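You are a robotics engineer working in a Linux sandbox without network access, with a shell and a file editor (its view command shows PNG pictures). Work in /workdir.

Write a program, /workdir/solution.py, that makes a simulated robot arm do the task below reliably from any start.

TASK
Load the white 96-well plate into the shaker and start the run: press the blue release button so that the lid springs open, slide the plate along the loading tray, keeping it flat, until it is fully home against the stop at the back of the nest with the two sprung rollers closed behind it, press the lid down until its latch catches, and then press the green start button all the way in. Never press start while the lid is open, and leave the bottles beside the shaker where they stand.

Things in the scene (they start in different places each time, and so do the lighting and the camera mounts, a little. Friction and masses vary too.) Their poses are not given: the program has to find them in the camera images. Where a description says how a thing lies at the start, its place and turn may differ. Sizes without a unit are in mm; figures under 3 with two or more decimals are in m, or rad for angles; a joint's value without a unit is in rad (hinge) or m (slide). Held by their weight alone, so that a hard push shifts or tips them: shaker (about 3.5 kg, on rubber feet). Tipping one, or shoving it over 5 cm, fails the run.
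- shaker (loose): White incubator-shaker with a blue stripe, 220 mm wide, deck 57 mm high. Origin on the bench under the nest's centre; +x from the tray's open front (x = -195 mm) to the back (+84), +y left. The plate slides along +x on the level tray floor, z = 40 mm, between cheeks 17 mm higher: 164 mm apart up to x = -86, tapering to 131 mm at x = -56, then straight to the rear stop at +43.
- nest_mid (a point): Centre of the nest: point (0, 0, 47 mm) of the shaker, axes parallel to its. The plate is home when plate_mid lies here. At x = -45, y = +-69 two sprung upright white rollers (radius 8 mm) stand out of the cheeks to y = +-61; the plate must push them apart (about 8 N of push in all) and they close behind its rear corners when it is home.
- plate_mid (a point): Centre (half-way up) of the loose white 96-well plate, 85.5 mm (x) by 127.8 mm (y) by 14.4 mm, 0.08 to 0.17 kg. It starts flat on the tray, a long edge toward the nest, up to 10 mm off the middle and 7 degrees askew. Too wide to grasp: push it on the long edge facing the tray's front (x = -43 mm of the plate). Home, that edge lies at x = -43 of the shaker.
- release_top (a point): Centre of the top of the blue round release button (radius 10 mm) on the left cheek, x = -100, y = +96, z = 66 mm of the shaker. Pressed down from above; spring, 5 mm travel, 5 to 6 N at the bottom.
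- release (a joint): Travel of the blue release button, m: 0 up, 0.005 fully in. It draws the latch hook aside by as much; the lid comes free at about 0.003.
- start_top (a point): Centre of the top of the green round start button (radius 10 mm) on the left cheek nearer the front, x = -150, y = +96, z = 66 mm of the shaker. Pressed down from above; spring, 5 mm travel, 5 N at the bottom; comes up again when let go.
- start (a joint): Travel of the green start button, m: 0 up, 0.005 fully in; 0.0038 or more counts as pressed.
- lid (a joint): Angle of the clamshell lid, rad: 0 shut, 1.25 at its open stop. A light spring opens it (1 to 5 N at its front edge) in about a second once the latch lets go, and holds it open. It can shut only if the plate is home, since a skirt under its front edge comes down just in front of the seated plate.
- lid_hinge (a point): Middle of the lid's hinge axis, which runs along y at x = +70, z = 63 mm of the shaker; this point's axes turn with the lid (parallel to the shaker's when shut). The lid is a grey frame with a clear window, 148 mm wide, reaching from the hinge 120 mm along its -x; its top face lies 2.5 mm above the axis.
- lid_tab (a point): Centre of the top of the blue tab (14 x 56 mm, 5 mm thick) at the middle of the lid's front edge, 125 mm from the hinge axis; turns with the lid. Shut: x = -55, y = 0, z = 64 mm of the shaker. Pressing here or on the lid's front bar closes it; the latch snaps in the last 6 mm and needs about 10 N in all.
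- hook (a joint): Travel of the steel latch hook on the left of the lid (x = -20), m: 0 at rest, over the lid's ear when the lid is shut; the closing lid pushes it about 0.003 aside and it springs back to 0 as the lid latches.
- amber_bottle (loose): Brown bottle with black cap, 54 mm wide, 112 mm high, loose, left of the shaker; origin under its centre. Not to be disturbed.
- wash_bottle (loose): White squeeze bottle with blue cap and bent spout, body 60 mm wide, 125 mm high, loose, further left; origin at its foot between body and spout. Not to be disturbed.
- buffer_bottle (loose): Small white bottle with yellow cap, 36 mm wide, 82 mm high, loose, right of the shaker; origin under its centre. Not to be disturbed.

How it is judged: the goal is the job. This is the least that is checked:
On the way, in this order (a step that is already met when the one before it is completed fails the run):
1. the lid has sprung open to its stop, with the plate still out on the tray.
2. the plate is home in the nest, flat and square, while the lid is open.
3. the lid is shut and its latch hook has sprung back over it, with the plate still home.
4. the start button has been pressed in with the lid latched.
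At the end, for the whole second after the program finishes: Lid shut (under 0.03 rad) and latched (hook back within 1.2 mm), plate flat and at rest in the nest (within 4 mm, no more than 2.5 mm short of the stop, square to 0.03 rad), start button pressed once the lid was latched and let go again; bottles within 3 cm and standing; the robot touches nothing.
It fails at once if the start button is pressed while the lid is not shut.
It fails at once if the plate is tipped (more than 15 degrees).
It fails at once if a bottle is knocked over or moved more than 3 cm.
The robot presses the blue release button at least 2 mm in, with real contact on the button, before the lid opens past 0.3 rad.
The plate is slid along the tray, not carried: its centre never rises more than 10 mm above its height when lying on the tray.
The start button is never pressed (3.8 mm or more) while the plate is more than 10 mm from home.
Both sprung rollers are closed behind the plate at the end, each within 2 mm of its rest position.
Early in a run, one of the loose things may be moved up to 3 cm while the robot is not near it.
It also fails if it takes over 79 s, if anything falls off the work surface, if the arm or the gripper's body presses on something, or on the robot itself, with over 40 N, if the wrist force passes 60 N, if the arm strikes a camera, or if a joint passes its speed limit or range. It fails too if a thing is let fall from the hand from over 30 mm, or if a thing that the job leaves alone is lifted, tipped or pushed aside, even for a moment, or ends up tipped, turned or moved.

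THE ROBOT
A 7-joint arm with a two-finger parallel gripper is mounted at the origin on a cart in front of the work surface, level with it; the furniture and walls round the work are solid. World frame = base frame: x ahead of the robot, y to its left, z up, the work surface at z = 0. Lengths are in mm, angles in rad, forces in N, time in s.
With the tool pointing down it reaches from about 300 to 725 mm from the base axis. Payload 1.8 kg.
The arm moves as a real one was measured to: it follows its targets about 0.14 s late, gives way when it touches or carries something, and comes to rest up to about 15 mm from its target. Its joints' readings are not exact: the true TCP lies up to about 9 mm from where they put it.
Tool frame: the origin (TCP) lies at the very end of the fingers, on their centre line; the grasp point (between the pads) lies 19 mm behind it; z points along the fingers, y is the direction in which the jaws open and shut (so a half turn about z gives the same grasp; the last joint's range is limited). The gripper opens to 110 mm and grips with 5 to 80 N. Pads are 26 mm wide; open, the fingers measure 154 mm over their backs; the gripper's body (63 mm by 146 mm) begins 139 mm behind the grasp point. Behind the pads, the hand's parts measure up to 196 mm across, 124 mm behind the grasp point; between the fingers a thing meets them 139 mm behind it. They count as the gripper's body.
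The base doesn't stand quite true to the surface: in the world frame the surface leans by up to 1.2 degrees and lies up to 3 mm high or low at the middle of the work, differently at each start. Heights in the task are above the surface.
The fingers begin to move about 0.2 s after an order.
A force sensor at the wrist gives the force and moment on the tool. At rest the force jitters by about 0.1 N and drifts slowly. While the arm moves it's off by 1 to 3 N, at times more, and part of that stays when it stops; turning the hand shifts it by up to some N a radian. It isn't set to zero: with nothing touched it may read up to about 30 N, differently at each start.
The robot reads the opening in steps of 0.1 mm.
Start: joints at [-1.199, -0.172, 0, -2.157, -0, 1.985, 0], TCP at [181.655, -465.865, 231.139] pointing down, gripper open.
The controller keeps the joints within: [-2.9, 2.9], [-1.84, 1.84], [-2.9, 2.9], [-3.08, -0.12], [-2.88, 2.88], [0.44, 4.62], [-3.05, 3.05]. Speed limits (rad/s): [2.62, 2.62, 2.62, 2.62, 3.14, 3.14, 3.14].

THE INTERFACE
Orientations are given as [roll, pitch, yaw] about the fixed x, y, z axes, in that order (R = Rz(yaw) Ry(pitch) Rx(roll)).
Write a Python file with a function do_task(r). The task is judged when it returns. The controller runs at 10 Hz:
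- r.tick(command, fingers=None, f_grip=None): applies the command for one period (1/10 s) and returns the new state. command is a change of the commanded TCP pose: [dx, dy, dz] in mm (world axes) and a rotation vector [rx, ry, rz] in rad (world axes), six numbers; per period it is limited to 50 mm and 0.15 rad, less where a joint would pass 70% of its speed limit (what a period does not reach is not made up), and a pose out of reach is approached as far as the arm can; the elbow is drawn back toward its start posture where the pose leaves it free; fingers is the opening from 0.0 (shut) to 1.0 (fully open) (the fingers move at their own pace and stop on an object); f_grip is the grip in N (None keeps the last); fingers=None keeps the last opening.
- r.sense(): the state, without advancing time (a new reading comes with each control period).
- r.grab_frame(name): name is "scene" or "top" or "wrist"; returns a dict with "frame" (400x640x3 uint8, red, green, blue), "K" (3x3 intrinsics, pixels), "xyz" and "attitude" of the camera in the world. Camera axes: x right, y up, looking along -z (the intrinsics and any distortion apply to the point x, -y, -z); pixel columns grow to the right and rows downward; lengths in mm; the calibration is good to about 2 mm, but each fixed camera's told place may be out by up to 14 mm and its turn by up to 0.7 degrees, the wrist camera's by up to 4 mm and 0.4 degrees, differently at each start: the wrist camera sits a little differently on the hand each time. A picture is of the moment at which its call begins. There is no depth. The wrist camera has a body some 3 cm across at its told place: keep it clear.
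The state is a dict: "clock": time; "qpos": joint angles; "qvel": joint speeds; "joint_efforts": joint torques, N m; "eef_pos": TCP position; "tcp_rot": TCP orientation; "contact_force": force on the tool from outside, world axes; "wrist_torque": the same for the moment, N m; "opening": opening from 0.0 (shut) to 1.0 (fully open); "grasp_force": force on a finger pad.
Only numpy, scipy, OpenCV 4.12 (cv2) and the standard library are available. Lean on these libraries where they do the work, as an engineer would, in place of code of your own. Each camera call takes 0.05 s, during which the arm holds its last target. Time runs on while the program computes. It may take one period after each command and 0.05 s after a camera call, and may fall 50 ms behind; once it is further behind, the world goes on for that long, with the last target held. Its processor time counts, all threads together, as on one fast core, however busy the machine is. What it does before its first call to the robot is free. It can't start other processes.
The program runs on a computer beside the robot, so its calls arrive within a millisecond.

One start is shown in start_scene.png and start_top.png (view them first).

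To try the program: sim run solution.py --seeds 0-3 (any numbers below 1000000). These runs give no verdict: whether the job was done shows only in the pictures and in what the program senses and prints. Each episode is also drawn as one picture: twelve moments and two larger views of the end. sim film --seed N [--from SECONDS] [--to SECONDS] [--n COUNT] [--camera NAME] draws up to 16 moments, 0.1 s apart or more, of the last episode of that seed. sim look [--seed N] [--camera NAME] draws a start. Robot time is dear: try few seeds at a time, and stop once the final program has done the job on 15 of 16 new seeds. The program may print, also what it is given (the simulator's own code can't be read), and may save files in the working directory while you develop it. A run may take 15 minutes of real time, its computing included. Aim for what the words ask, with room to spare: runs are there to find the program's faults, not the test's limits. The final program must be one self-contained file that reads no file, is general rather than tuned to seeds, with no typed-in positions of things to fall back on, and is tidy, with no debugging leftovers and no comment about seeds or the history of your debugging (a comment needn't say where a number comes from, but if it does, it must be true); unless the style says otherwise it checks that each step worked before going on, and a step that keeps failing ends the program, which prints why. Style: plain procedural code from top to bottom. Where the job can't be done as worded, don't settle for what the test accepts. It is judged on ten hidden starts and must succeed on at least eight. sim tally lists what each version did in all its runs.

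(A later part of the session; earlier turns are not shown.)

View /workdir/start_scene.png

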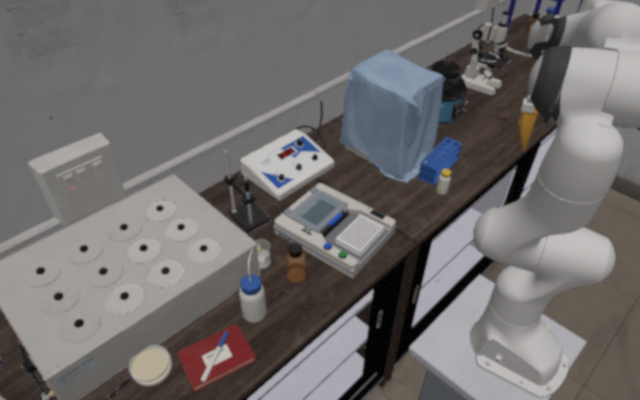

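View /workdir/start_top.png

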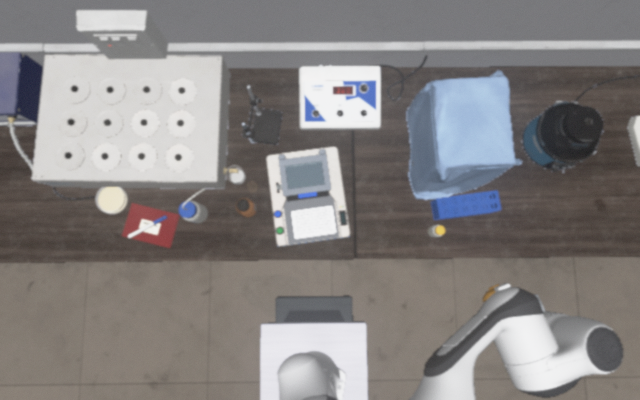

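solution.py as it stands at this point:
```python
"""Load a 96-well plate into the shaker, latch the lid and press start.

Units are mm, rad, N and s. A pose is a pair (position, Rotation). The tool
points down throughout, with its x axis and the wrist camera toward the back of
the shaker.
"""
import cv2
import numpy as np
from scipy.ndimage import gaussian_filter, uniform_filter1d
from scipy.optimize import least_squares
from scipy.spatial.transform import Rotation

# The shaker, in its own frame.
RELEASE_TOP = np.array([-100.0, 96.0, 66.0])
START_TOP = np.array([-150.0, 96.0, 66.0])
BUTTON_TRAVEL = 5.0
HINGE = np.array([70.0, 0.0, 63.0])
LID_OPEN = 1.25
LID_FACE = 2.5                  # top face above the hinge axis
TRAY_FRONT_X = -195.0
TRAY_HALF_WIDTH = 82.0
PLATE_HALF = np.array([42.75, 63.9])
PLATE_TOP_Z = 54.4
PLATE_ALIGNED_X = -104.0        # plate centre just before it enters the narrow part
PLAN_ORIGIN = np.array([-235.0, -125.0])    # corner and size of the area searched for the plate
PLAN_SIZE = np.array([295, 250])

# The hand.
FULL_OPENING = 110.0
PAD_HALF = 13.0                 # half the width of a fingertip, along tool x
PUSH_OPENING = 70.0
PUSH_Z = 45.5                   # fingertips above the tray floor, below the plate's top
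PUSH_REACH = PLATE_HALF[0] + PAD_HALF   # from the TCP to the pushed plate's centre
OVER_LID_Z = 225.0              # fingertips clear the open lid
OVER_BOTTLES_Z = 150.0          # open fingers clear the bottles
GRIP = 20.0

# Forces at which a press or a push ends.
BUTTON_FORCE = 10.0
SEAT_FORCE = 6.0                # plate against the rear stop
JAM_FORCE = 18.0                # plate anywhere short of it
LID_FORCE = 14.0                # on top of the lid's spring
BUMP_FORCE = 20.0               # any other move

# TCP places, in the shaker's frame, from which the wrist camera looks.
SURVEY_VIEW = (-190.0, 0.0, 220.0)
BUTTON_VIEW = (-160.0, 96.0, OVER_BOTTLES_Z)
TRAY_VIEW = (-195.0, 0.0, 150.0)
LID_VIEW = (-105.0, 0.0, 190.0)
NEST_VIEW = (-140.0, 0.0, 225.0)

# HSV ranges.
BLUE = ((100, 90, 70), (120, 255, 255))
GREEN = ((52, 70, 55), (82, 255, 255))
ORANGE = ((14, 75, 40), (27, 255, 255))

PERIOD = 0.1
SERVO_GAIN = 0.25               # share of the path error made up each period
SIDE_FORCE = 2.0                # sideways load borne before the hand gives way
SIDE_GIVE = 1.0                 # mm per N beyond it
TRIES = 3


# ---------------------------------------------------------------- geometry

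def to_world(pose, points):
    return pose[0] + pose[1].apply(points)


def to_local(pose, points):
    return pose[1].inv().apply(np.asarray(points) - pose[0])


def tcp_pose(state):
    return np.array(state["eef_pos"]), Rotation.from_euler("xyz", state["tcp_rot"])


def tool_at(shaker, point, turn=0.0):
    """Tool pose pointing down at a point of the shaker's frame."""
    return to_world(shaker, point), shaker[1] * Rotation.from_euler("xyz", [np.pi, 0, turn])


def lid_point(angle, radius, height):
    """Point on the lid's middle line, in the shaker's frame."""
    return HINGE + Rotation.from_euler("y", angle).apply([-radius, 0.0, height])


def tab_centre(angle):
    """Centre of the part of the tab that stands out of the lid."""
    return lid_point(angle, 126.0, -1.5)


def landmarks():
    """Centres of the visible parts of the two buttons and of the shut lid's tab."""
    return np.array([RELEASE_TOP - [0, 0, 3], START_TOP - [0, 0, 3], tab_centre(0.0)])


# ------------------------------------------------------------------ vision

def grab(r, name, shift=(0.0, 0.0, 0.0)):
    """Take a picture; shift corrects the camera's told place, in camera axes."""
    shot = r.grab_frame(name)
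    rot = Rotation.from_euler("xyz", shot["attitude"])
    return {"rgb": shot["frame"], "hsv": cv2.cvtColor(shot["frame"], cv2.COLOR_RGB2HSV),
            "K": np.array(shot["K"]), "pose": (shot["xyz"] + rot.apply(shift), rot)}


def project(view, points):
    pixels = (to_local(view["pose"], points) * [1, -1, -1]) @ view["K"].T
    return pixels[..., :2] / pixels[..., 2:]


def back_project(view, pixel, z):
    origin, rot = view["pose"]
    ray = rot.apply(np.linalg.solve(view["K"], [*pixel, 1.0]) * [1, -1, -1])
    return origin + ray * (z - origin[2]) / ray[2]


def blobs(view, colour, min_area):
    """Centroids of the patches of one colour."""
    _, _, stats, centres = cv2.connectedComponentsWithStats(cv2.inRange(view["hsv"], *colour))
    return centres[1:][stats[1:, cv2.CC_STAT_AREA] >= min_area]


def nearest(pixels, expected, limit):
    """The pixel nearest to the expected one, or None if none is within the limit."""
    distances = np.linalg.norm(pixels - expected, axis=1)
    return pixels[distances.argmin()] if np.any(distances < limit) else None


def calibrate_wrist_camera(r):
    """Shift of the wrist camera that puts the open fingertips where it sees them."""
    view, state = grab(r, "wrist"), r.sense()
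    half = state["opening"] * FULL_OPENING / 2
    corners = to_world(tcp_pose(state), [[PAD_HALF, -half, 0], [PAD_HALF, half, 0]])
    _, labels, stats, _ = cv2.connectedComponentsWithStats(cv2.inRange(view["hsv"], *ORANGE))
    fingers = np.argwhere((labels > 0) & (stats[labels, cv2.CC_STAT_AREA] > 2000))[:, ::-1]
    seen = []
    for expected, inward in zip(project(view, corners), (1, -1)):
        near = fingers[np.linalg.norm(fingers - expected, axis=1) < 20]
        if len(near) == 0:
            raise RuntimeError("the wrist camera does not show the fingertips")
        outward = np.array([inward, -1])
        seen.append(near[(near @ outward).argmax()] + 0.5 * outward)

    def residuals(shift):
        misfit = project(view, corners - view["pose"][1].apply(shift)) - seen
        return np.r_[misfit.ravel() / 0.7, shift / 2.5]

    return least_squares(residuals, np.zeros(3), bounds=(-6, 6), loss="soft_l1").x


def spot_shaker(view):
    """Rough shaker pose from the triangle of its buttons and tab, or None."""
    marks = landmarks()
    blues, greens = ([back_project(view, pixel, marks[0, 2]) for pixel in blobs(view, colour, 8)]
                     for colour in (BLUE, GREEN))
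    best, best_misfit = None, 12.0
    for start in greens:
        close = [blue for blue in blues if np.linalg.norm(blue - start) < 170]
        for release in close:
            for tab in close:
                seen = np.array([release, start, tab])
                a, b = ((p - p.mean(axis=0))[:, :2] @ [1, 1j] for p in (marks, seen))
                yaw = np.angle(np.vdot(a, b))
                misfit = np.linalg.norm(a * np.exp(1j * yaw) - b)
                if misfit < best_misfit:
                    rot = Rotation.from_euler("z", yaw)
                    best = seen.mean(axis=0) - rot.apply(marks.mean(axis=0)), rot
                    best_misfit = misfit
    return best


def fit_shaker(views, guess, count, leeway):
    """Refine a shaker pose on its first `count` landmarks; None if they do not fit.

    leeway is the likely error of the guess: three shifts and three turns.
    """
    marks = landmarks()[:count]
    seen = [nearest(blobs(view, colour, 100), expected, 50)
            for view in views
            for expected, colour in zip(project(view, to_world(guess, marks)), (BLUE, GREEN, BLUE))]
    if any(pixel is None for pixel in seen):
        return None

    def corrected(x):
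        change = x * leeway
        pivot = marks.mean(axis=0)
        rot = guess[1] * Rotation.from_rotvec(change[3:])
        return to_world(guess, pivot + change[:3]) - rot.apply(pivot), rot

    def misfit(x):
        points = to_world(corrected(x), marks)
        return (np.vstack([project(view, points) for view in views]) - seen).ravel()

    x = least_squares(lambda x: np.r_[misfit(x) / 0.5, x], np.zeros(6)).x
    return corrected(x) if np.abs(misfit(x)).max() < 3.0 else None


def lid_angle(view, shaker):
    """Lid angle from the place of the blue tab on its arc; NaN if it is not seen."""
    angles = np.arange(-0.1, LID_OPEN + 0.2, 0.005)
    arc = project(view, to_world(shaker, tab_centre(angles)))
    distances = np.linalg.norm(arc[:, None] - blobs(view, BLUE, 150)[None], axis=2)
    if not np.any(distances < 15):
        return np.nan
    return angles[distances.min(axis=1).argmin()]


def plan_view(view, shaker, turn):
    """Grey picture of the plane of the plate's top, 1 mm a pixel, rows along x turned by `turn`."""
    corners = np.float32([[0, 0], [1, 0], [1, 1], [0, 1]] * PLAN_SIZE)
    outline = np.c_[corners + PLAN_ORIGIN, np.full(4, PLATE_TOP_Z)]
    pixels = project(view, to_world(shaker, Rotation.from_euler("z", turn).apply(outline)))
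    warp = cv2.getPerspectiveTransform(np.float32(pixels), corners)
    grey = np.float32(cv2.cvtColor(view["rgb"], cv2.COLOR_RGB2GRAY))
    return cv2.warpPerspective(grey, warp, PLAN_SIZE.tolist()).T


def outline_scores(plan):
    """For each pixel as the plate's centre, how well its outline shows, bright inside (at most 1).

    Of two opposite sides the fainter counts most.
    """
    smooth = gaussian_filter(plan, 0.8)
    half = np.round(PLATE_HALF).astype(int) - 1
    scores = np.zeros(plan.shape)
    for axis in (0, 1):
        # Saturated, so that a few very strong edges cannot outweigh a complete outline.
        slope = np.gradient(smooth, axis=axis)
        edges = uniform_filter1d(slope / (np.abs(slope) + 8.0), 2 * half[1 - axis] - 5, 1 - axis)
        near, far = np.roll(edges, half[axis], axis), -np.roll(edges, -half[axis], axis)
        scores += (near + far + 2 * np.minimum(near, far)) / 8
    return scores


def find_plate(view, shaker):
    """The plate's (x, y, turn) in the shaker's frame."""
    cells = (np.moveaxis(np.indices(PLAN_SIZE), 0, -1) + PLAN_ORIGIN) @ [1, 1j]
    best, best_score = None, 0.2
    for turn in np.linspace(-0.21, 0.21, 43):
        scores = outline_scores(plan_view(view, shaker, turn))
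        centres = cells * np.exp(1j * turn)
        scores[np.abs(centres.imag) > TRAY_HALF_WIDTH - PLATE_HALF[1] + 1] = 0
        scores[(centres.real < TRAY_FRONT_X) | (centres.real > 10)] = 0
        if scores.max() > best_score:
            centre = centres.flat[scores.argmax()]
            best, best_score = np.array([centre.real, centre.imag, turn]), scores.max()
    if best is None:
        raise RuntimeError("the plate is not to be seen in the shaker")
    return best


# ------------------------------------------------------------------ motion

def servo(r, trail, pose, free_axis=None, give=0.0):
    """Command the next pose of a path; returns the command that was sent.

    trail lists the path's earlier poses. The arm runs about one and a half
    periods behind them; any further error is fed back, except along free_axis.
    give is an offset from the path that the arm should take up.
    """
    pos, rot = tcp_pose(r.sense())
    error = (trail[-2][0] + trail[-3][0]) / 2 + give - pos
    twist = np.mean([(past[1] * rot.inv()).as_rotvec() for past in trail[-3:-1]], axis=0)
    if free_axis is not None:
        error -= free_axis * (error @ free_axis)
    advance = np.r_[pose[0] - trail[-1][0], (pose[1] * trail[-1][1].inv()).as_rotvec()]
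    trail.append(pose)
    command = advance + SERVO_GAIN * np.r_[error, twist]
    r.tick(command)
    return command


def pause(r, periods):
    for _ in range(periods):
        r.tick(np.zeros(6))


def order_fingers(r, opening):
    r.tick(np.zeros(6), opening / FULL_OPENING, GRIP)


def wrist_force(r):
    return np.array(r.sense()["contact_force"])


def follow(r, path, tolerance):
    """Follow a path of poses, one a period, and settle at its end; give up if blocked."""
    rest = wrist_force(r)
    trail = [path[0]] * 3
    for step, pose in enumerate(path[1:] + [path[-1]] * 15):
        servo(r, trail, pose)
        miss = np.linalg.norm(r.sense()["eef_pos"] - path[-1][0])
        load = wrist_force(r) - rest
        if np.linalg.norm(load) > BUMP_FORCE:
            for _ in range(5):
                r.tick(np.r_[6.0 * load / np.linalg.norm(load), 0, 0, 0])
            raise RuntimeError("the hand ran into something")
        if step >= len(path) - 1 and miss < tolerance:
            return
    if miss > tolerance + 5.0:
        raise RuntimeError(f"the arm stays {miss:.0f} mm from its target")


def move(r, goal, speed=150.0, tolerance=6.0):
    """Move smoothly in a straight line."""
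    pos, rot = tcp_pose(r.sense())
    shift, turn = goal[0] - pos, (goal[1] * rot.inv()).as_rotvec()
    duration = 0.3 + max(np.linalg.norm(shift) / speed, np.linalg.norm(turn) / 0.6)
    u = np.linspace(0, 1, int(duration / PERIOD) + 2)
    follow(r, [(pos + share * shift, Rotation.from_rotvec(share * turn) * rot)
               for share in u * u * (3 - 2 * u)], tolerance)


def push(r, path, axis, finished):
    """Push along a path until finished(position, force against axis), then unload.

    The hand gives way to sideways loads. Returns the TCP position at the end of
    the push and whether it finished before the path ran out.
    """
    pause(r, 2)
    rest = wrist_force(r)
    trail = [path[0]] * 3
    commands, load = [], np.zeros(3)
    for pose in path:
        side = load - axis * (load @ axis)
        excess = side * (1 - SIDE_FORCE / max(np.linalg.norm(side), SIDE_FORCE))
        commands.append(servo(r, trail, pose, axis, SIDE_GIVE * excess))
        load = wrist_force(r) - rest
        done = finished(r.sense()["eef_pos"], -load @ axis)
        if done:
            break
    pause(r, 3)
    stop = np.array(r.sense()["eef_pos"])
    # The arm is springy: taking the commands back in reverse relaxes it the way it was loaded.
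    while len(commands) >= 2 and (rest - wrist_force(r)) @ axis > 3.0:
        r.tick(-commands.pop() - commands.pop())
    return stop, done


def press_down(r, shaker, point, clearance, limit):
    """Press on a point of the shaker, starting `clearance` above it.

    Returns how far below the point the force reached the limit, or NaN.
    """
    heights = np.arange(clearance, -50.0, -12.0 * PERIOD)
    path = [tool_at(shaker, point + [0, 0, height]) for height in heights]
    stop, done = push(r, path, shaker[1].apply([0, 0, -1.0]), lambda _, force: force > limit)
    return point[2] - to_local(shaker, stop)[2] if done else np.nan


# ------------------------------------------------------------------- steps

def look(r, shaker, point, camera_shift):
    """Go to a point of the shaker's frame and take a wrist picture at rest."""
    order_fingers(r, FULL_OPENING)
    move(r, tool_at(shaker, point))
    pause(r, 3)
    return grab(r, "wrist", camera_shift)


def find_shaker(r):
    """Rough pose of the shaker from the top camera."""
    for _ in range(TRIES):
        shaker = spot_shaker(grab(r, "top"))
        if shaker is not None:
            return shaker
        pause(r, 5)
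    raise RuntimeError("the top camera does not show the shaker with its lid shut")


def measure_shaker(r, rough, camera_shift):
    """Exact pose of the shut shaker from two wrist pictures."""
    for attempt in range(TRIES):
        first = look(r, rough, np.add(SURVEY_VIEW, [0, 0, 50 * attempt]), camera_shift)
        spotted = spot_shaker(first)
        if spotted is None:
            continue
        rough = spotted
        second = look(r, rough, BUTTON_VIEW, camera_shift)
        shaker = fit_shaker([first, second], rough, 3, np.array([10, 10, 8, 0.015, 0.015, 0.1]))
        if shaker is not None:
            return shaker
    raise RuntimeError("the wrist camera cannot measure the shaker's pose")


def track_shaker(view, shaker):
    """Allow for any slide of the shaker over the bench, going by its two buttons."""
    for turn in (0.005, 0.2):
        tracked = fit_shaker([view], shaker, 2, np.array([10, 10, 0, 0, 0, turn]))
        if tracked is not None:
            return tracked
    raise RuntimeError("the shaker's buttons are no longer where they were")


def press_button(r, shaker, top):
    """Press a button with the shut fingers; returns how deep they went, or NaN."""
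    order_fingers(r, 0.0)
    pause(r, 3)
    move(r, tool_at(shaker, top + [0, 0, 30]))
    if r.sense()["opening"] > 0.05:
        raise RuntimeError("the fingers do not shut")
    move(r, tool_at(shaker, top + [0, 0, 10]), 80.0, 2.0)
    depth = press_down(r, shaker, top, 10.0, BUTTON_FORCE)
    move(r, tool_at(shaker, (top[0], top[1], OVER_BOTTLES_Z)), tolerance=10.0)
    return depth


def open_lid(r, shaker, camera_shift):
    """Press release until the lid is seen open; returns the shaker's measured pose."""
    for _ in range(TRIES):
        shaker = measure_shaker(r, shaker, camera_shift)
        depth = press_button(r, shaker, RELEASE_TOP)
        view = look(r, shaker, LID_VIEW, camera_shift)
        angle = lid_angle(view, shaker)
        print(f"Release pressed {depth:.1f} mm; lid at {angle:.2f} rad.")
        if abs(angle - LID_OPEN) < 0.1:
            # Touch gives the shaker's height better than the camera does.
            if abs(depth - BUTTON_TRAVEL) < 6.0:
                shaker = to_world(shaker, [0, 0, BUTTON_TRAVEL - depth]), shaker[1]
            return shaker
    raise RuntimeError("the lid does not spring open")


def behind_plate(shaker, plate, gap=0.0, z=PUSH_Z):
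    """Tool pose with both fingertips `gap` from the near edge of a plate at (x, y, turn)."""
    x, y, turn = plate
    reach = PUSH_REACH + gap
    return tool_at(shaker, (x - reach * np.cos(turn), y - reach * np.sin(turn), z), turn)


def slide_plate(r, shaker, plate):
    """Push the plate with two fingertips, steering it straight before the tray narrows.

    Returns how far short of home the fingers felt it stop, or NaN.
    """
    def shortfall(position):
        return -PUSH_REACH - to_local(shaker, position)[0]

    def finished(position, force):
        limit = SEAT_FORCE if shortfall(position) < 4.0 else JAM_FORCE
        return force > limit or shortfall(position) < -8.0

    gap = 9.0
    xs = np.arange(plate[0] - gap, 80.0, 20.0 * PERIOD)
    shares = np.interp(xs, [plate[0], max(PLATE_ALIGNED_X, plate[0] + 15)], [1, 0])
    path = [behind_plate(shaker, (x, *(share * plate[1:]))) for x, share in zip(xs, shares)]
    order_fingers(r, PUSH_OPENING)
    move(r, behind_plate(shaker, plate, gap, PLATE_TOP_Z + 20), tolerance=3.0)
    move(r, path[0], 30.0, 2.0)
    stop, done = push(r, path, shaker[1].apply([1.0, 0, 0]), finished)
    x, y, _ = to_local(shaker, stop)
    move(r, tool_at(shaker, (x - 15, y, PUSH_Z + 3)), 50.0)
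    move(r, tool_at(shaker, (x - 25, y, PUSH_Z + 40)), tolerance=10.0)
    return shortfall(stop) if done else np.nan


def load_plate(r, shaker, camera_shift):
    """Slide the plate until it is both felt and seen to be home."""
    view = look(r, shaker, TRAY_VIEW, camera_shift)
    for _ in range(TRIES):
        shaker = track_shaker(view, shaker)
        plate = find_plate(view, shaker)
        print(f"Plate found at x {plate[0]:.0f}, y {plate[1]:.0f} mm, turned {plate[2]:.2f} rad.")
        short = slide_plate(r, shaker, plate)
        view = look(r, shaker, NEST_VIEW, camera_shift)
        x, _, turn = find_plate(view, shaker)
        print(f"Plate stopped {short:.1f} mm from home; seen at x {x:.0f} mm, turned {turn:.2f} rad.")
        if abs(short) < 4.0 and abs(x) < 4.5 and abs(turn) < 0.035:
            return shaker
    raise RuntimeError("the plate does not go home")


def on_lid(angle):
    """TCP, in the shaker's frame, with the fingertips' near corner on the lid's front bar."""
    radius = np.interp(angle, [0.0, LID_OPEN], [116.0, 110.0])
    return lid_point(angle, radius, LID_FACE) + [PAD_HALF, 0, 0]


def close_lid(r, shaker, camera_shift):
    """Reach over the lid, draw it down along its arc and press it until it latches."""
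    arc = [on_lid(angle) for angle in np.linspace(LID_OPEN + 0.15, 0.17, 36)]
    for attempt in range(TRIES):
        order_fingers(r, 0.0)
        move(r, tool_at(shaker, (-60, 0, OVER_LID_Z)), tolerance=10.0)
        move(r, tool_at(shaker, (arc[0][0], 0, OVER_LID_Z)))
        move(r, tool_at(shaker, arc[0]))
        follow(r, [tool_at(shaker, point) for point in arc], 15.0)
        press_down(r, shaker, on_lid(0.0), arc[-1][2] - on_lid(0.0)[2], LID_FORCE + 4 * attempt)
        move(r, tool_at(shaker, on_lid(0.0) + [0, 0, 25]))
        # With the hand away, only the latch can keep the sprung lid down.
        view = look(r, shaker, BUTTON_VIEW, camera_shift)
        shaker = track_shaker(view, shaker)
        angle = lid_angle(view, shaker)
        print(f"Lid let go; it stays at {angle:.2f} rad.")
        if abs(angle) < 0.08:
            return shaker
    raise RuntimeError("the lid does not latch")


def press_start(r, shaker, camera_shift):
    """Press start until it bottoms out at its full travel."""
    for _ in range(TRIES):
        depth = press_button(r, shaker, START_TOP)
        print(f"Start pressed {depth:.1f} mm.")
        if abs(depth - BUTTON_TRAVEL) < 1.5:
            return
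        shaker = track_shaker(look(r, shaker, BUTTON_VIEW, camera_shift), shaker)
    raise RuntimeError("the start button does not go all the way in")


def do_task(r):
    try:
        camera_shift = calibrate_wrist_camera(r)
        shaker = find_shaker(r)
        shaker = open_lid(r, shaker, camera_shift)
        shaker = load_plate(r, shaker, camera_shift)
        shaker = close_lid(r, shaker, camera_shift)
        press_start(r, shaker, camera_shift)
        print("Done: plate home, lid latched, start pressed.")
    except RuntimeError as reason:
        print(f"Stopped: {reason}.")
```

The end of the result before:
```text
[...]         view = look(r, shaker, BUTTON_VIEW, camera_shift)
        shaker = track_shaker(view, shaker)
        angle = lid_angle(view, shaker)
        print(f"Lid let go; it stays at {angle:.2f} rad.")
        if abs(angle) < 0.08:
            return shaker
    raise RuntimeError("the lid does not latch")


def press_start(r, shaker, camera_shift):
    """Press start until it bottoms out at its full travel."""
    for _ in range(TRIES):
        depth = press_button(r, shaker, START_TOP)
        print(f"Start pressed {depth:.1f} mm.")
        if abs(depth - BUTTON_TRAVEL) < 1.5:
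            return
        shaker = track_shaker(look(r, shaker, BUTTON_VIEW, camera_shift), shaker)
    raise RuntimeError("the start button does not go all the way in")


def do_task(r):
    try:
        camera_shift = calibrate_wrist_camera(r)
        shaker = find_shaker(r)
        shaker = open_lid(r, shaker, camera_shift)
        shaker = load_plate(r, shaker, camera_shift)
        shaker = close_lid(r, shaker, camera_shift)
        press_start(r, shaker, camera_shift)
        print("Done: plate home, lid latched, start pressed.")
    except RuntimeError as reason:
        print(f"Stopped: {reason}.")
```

```bash
cd /workdir; sed -i 's/if abs(angle) < 0.08:/if abs(angle) < 0.12:/' solution.py; sim run solution.py --seeds 100-103
```

View /workdir/pics/film_16_14.png

```text
seed 100: ran (56.44 s, 0.54 s of it while the program computed)
  peaks (forces smoothed over 0.04 s; joint_speed as a share of its limit): {'wrist_N': 16.78, 'joint_speed': 0.28}
  printed:
    Release pressed 5.2 mm; lid at 1.25 rad.
    Plate found at x -132, y 1 mm, turned -0.09 rad.
    Plate stopped 0.1 mm from home; seen at x -1 mm, turned 0.00 rad.
    Lid let go; it stays at 0.03 rad.
    Start pressed 4.6 mm.
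    Done: plate home, lid latched, start pressed.
seed 101: ran (56.53 s, 0.42 s of it while the program computed)
  peaks (forces smoothed over 0.04 s; joint_speed as a share of its limit): {'wrist_N': 16.56, 'joint_speed': 0.26}
  printed:
    Release pressed 5.0 mm; lid at 1.24 rad.
    Plate found at x -136, y 8 mm, turned -0.04 rad.
    Plate stopped -0.4 mm from home; seen at x 0 mm, turned 0.00 rad.
    Lid let go; it stays at 0.02 rad.
    Start pressed 5.7 mm.
    Done: plate home, lid latched, start pressed.
seed 102: ran (57.66 s, 0.26 s of it while the program computed)
  peaks (forces smoothed over 0.04 s; joint_speed as a share of its limit): {'wrist_N': 16.32, 'joint_speed': 0.26}
  printed:
    Release pressed 3.0 mm; lid at 1.25 rad.
    Plate found at x -139, y -7 mm, turned 0.00 rad.
    Plate stopped -0.4 mm from home; seen at x -1 mm, turned 0.00 rad.
    Lid let go; it stays at 0.00 rad.
    Start pressed 5.0 mm.
    Done: plate home, lid latched, start pressed.
seed 103: ran (58.6 s, 0.3 s of it while the program computed)
  peaks (forces smoothed over 0.04 s; joint_speed as a share of its limit): {'wrist_N': 16.8, 'joint_speed': 0.28}
  printed:
    Release pressed 6.3 mm; lid at 1.24 rad.
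    Plate found at x -138, y -9 mm, turned -0.12 rad.
    Plate stopped -0.4 mm from home; seen at x -1 mm, turned 0.00 rad.
    Lid let go; it stays at 0.02 rad.
    Start pressed 5.4 mm.
    Done: plate home, lid latched, start pressed.
seed 100 drawn, picture: /workdir/pics/film_20_100.png
seed 101 drawn, picture: /workdir/pics/film_20_101.png
seed 102 drawn, picture: /workdir/pics/film_20_102.png
seed 103 drawn, picture: /workdir/pics/film_20_103.png
4 run
```

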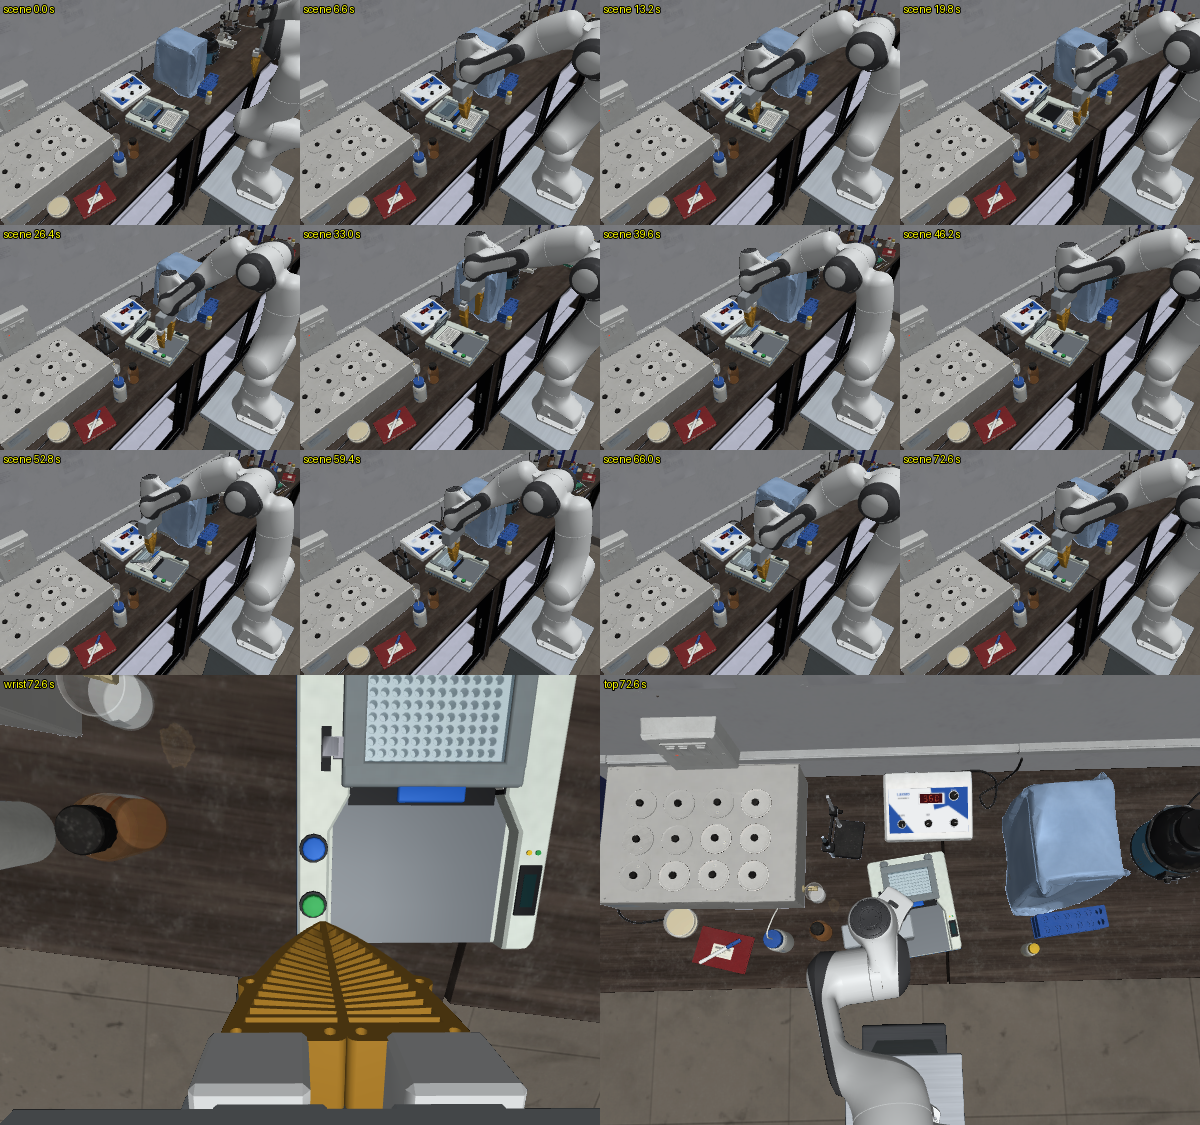

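```bash
cd /workdir; sim run solution.py --seeds 104-109 | tee o1.txt | grep -v drawn; if [ $(grep -c Done: o1.txt) -eq 6 ]; then sim run solution.py --seeds 110-115 | grep -v drawn; fi
python3 - <<'E'
import cv2,glob,numpy as np
A=[];B=[]
for s in range(100,116):
    g=glob.glob(f'pics/film_*_{s}.png')
    if not g: print('no film',s);A.append(np.zeros((300,450,3),np.uint8));B.append(np.zeros((200,480,3),np.uint8));continue
    im=cv2.imread(g[0]);a=im[675:975,150:600].copy();cv2.putText(a,str(s),(5,290),0,.7,(0,255,255),2);A.append(a)
    B.append(cv2.resize(np.hstack([im[80:190,95:227],im[530:640,995:1127]]),(480,200),interpolation=cv2.INTER_CUBIC))
for n,I in(('m.png',A),('m2.png',B)):cv2.imwrite(n,np.vstack([np.hstack(I[i:i+4]) for i in range(0,16,4)]))
E
sim tally
```

View /workdir/m.png

View /workdir/m2.png

```text
seed 104: ran (58.73 s, 0.33 s of it while the program computed)
  peaks (forces smoothed over 0.04 s; joint_speed as a share of its limit): {'wrist_N': 16.52, 'joint_speed': 0.31}
  printed:
    Release pressed 5.6 mm; lid at 1.25 rad.
    Plate found at x -135, y 5 mm, turned -0.02 rad.
    Plate stopped -0.1 mm from home; seen at x -1 mm, turned -0.01 rad.
    Lid let go; it stays at 0.02 rad.
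    Start pressed 4.7 mm.
    Done: plate home, lid latched, start pressed.
seed 105: ran (58.83 s, 0.23 s of it while the program computed)
  peaks (forces smoothed over 0.04 s; joint_speed as a share of its limit): {'wrist_N': 16.61, 'joint_speed': 0.27}
  printed:
    Release pressed 7.7 mm; lid at 1.25 rad.
    Plate found at x -135, y -6 mm, turned 0.01 rad.
    Plate stopped 0.3 mm from home; seen at x -1 mm, turned 0.00 rad.
    Lid let go; it stays at 0.03 rad.
    Start pressed 4.5 mm.
    Done: plate home, lid latched, start pressed.
seed 106: ran (57.28 s, 0.28 s of it while the program computed)
  peaks (forces smoothed over 0.04 s; joint_speed as a share of its limit): {'wrist_N': 16.16, 'joint_speed': 0.27}
  printed:
    Release pressed 4.6 mm; lid at 1.24 rad.
    Plate found at x -127, y -6 mm, turned -0.06 rad.
    Plate stopped -0.0 mm from home; seen at x -1 mm, turned 0.00 rad.
    Lid let go; it stays at 0.01 rad.
    Start pressed 5.7 mm.
    Done: plate home, lid latched, start pressed.
seed 107: ran (59.32 s, 0.32 s of it while the program computed)
  peaks (forces smoothed over 0.04 s; joint_speed as a share of its limit): {'wrist_N': 16.37, 'joint_speed': 0.27}
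  printed:
    Release pressed 4.5 mm; lid at 1.25 rad.
    Plate found at x -134, y -8 mm, turned 0.11 rad.
    Plate stopped 0.1 mm from home; seen at x -1 mm, turned 0.00 rad.
    Lid let go; it stays at 0.02 rad.
    Start pressed 4.5 mm.
    Done: plate home, lid latched, start pressed.
seed 108: ran (57.38 s, 0.38 s of it while the program computed)
  peaks (forces smoothed over 0.04 s; joint_speed as a share of its limit): {'wrist_N': 16.35, 'joint_speed': 0.26}
  printed:
    Release pressed 3.8 mm; lid at 1.24 rad.
    Plate found at x -127, y -7 mm, turned -0.03 rad.
    Plate stopped -0.4 mm from home; seen at x 0 mm, turned 0.00 rad.
    Lid let go; it stays at 0.01 rad.
    Start pressed 6.0 mm.
    Done: plate home, lid latched, start pressed.
seed 109: ran (59.78 s, 0.18 s of it while the program computed)
  peaks (forces smoothed over 0.04 s; joint_speed as a share of its limit): {'wrist_N': 16.23, 'joint_speed': 0.25}
  printed:
    Release pressed 4.4 mm; lid at 1.25 rad.
    Plate found at x -128, y -7 mm, turned 0.07 rad.
    Plate stopped -0.1 mm from home; seen at x -1 mm, turned -0.01 rad.
    Lid let go; it stays at 0.03 rad.
    Start pressed 5.2 mm.
    Done: plate home, lid latched, start pressed.
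6 run
seed 110: ran (56.59 s, 0.49 s of it while the program computed)
  peaks (forces smoothed over 0.04 s; joint_speed as a share of its limit): {'wrist_N': 17.15, 'joint_speed': 0.28}
  printed:
    Release pressed 5.4 mm; lid at 1.24 rad.
    Plate found at x -136, y 8 mm, turned 0.04 rad.
    Plate stopped 0.4 mm from home; seen at x 0 mm, turned 0.00 rad.
    Lid let go; it stays at 0.02 rad.
    Start pressed 5.7 mm.
    Done: plate home, lid latched, start pressed.
seed 111: ran (57.93 s, 0.23 s of it while the program computed)
  peaks (forces smoothed over 0.04 s; joint_speed as a share of its limit): {'wrist_N': 17.0, 'joint_speed': 0.29}
  printed:
    Release pressed 5.5 mm; lid at 1.25 rad.
    Plate found at x -130, y -7 mm, turned 0.11 rad.
    Plate stopped 0.1 mm from home; seen at x -1 mm, turned 0.00 rad.
    Lid let go; it stays at 0.04 rad.
    Start pressed 4.7 mm.
    Done: plate home, lid latched, start pressed.
seed 112: ran (57.31 s, 0.41 s of it while the program computed)
  peaks (forces smoothed over 0.04 s; joint_speed as a share of its limit): {'wrist_N': 16.71, 'joint_speed': 0.28}
  printed:
    Release pressed 5.9 mm; lid at 1.24 rad.
    Plate found at x -139, y -0 mm, turned -0.05 rad.
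    Plate stopped -0.2 mm from home; seen at x 0 mm, turned 0.00 rad.
    Lid let go; it stays at 0.02 rad.
    Start pressed 5.5 mm.
    Done: plate home, lid latched, start pressed.
seed 113: ran (59.83 s, 0.33 s of it while the program computed)
  peaks (forces smoothed over 0.04 s; joint_speed as a share of its limit): {'wrist_N': 17.02, 'joint_speed': 0.31}
  printed:
    Release pressed 5.6 mm; lid at 1.25 rad.
    Plate found at x -137, y -0 mm, turned 0.09 rad.
    Plate stopped 0.4 mm from home; seen at x -1 mm, turned 0.00 rad.
    Lid let go; it stays at 0.03 rad.
    Start pressed 4.8 mm.
    Done: plate home, lid latched, start pressed.
seed 114: ran (57.48 s, 0.17 s of it while the program computed)
  peaks (forces smoothed over 0.04 s; joint_speed as a share of its limit): {'wrist_N': 16.57, 'joint_speed': 0.26}
  printed:
    Release pressed 4.5 mm; lid at 1.24 rad.
    Plate found at x -136, y -7 mm, turned 0.06 rad.
    Plate stopped -0.1 mm from home; seen at x 0 mm, turned 0.00 rad.
    Lid let go; it stays at 0.02 rad.
    Start pressed 5.2 mm.
    Done: plate home, lid latched, start pressed.
seed 115: ran (60.35 s, 0.25 s of it while the program computed)
  peaks (forces smoothed over 0.04 s; joint_speed as a share of its limit): {'wrist_N': 16.99, 'joint_speed': 0.33}
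  printed:
    Release pressed 5.2 mm; lid at 1.25 rad.
    Plate found at x -141, y -8 mm, turned -0.03 rad.
    Plate stopped 0.3 mm from home; seen at x 0 mm, turned 0.00 rad.
    Lid let go; it stays at 0.02 rad.
    Start pressed 4.6 mm.
    Done: plate home, lid latched, start pressed.
6 run
version 1, p0.py: 1 runs, on seeds 1; peak wrist force 0 N, highest fall 0 mm, largest shift of a thing to be left alone 0 mm
version 2, t.py: 1 runs, on seeds 1; peak wrist force 1 N, highest fall 0 mm, largest shift of a thing to be left alone 0 mm
version 3, t.py: 1 runs, on seeds 1; peak wrist force 15 N, highest fall 0 mm, largest shift of a thing to be left alone 0 mm
version 4, t.py: 2 runs, on seeds 2-3; peak wrist force 17 N, highest fall 0 mm, largest shift of a thing to be left alone 0 mm
version 5, t.py: 4 runs, on seeds 4-7; peak wrist force 17 N, highest fall 0 mm, largest shift of a thing to be left alone 0 mm
version 6, t.py: 3 runs, on seeds 8-10; peak wrist force 17 N, highest fall 0 mm, largest shift of a thing to be left alone 0 mm
version 7, t.py: 2 runs, on seeds 11-12; peak wrist force 17 N, highest fall 0 mm, largest shift of a thing to be left alone 0 mm
version 8, f1.py: 1 runs, on seeds 13; peak wrist force 16 N, highest fall 0 mm, largest shift of a thing to be left alone 0 mm
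version 9, f2.py: 1 runs, on seeds 14; peak wrist force 20 N, highest fall 0 mm, largest shift of a thing to be left alone 0 mm
version 10, solution.py as it stands: 16 runs, on seeds 100-115; peak wrist force 17 N, highest fall 0 mm, largest shift of a thing to be left alone 0 mm
```

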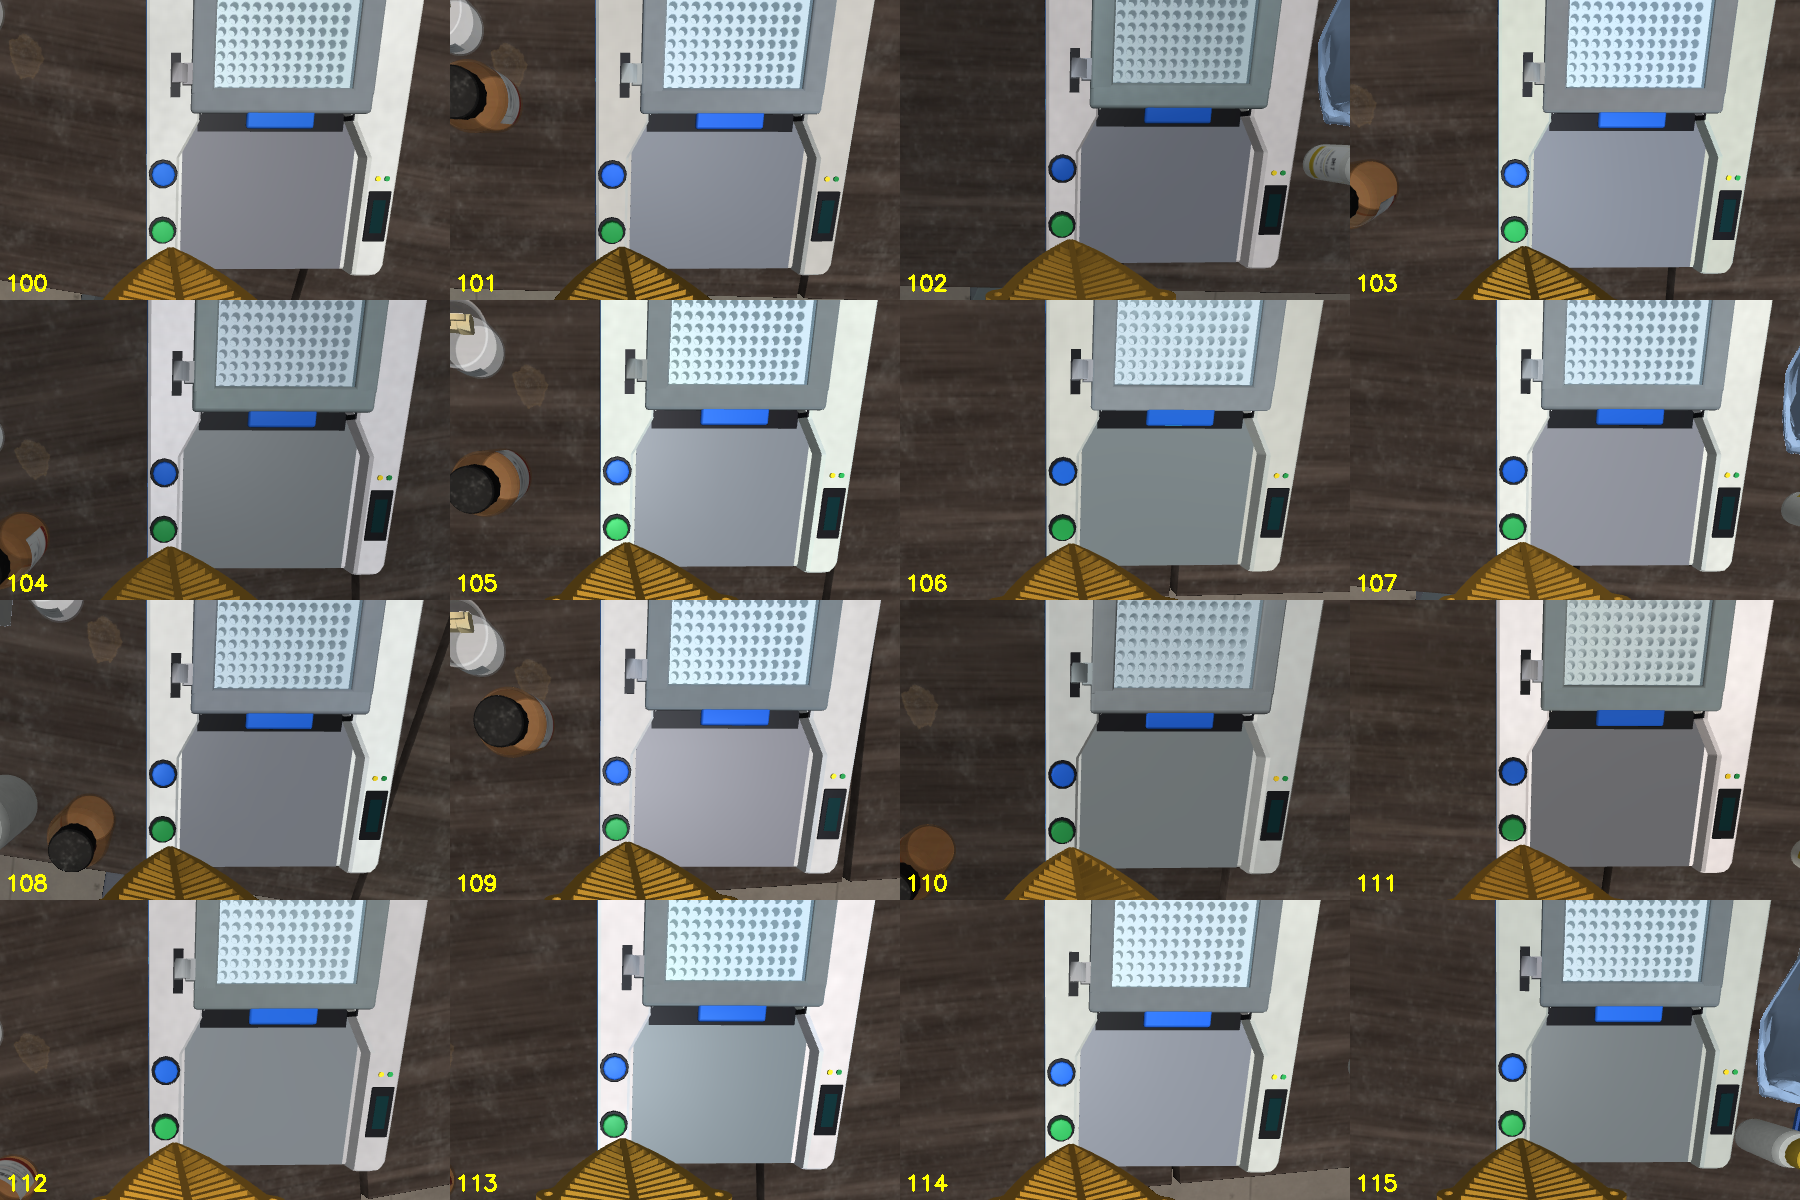

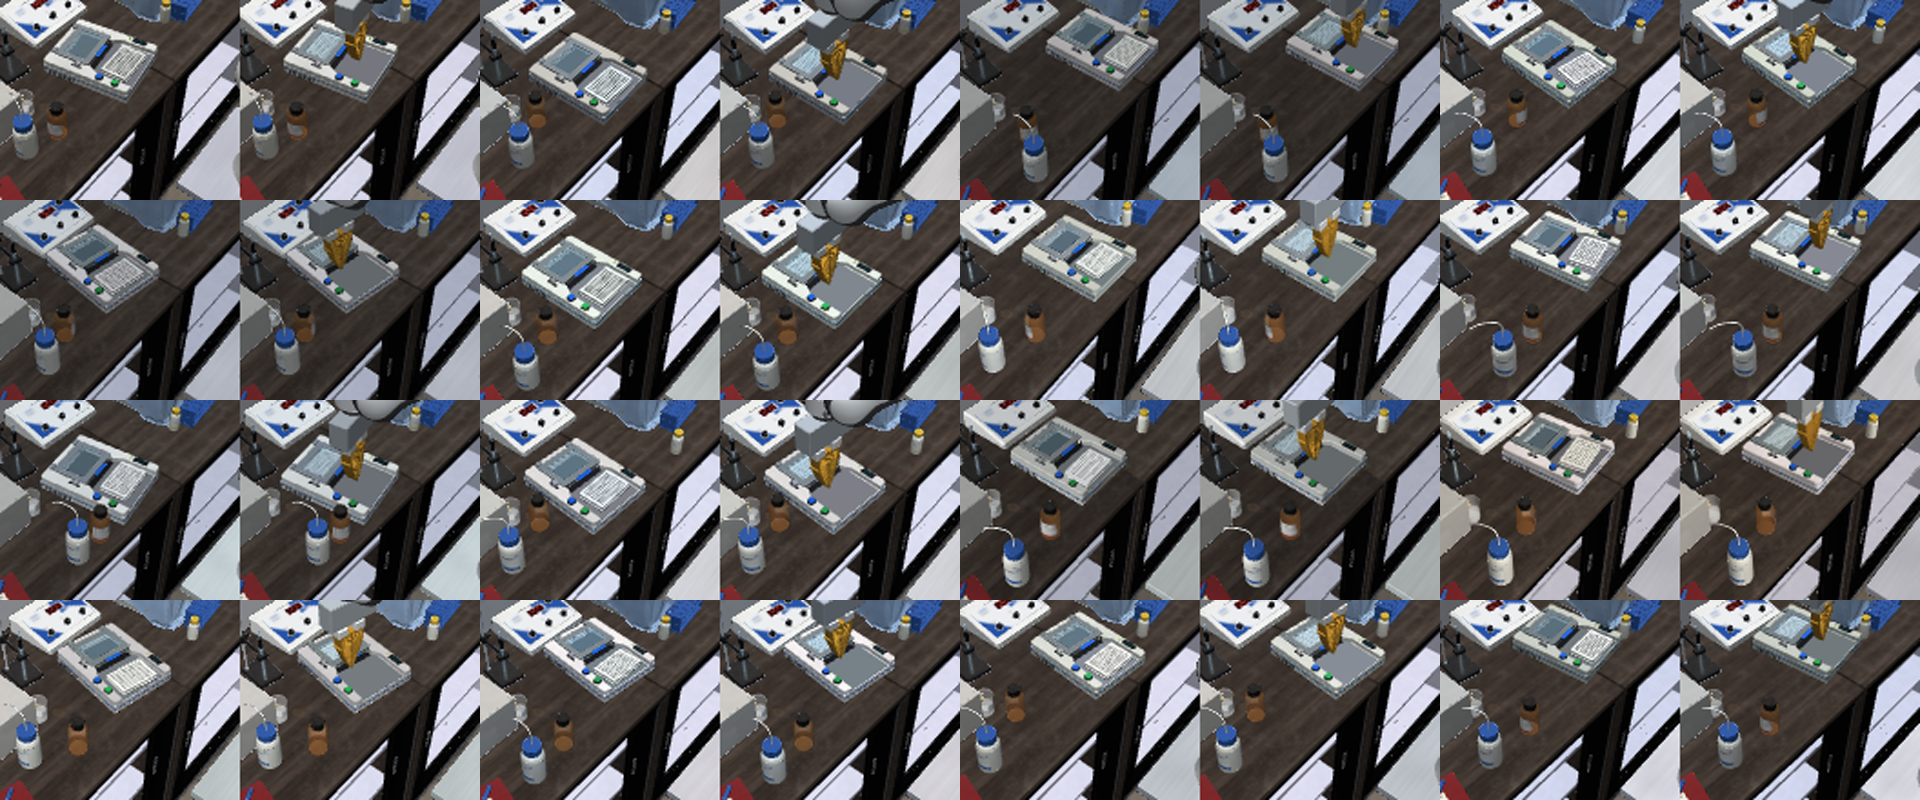

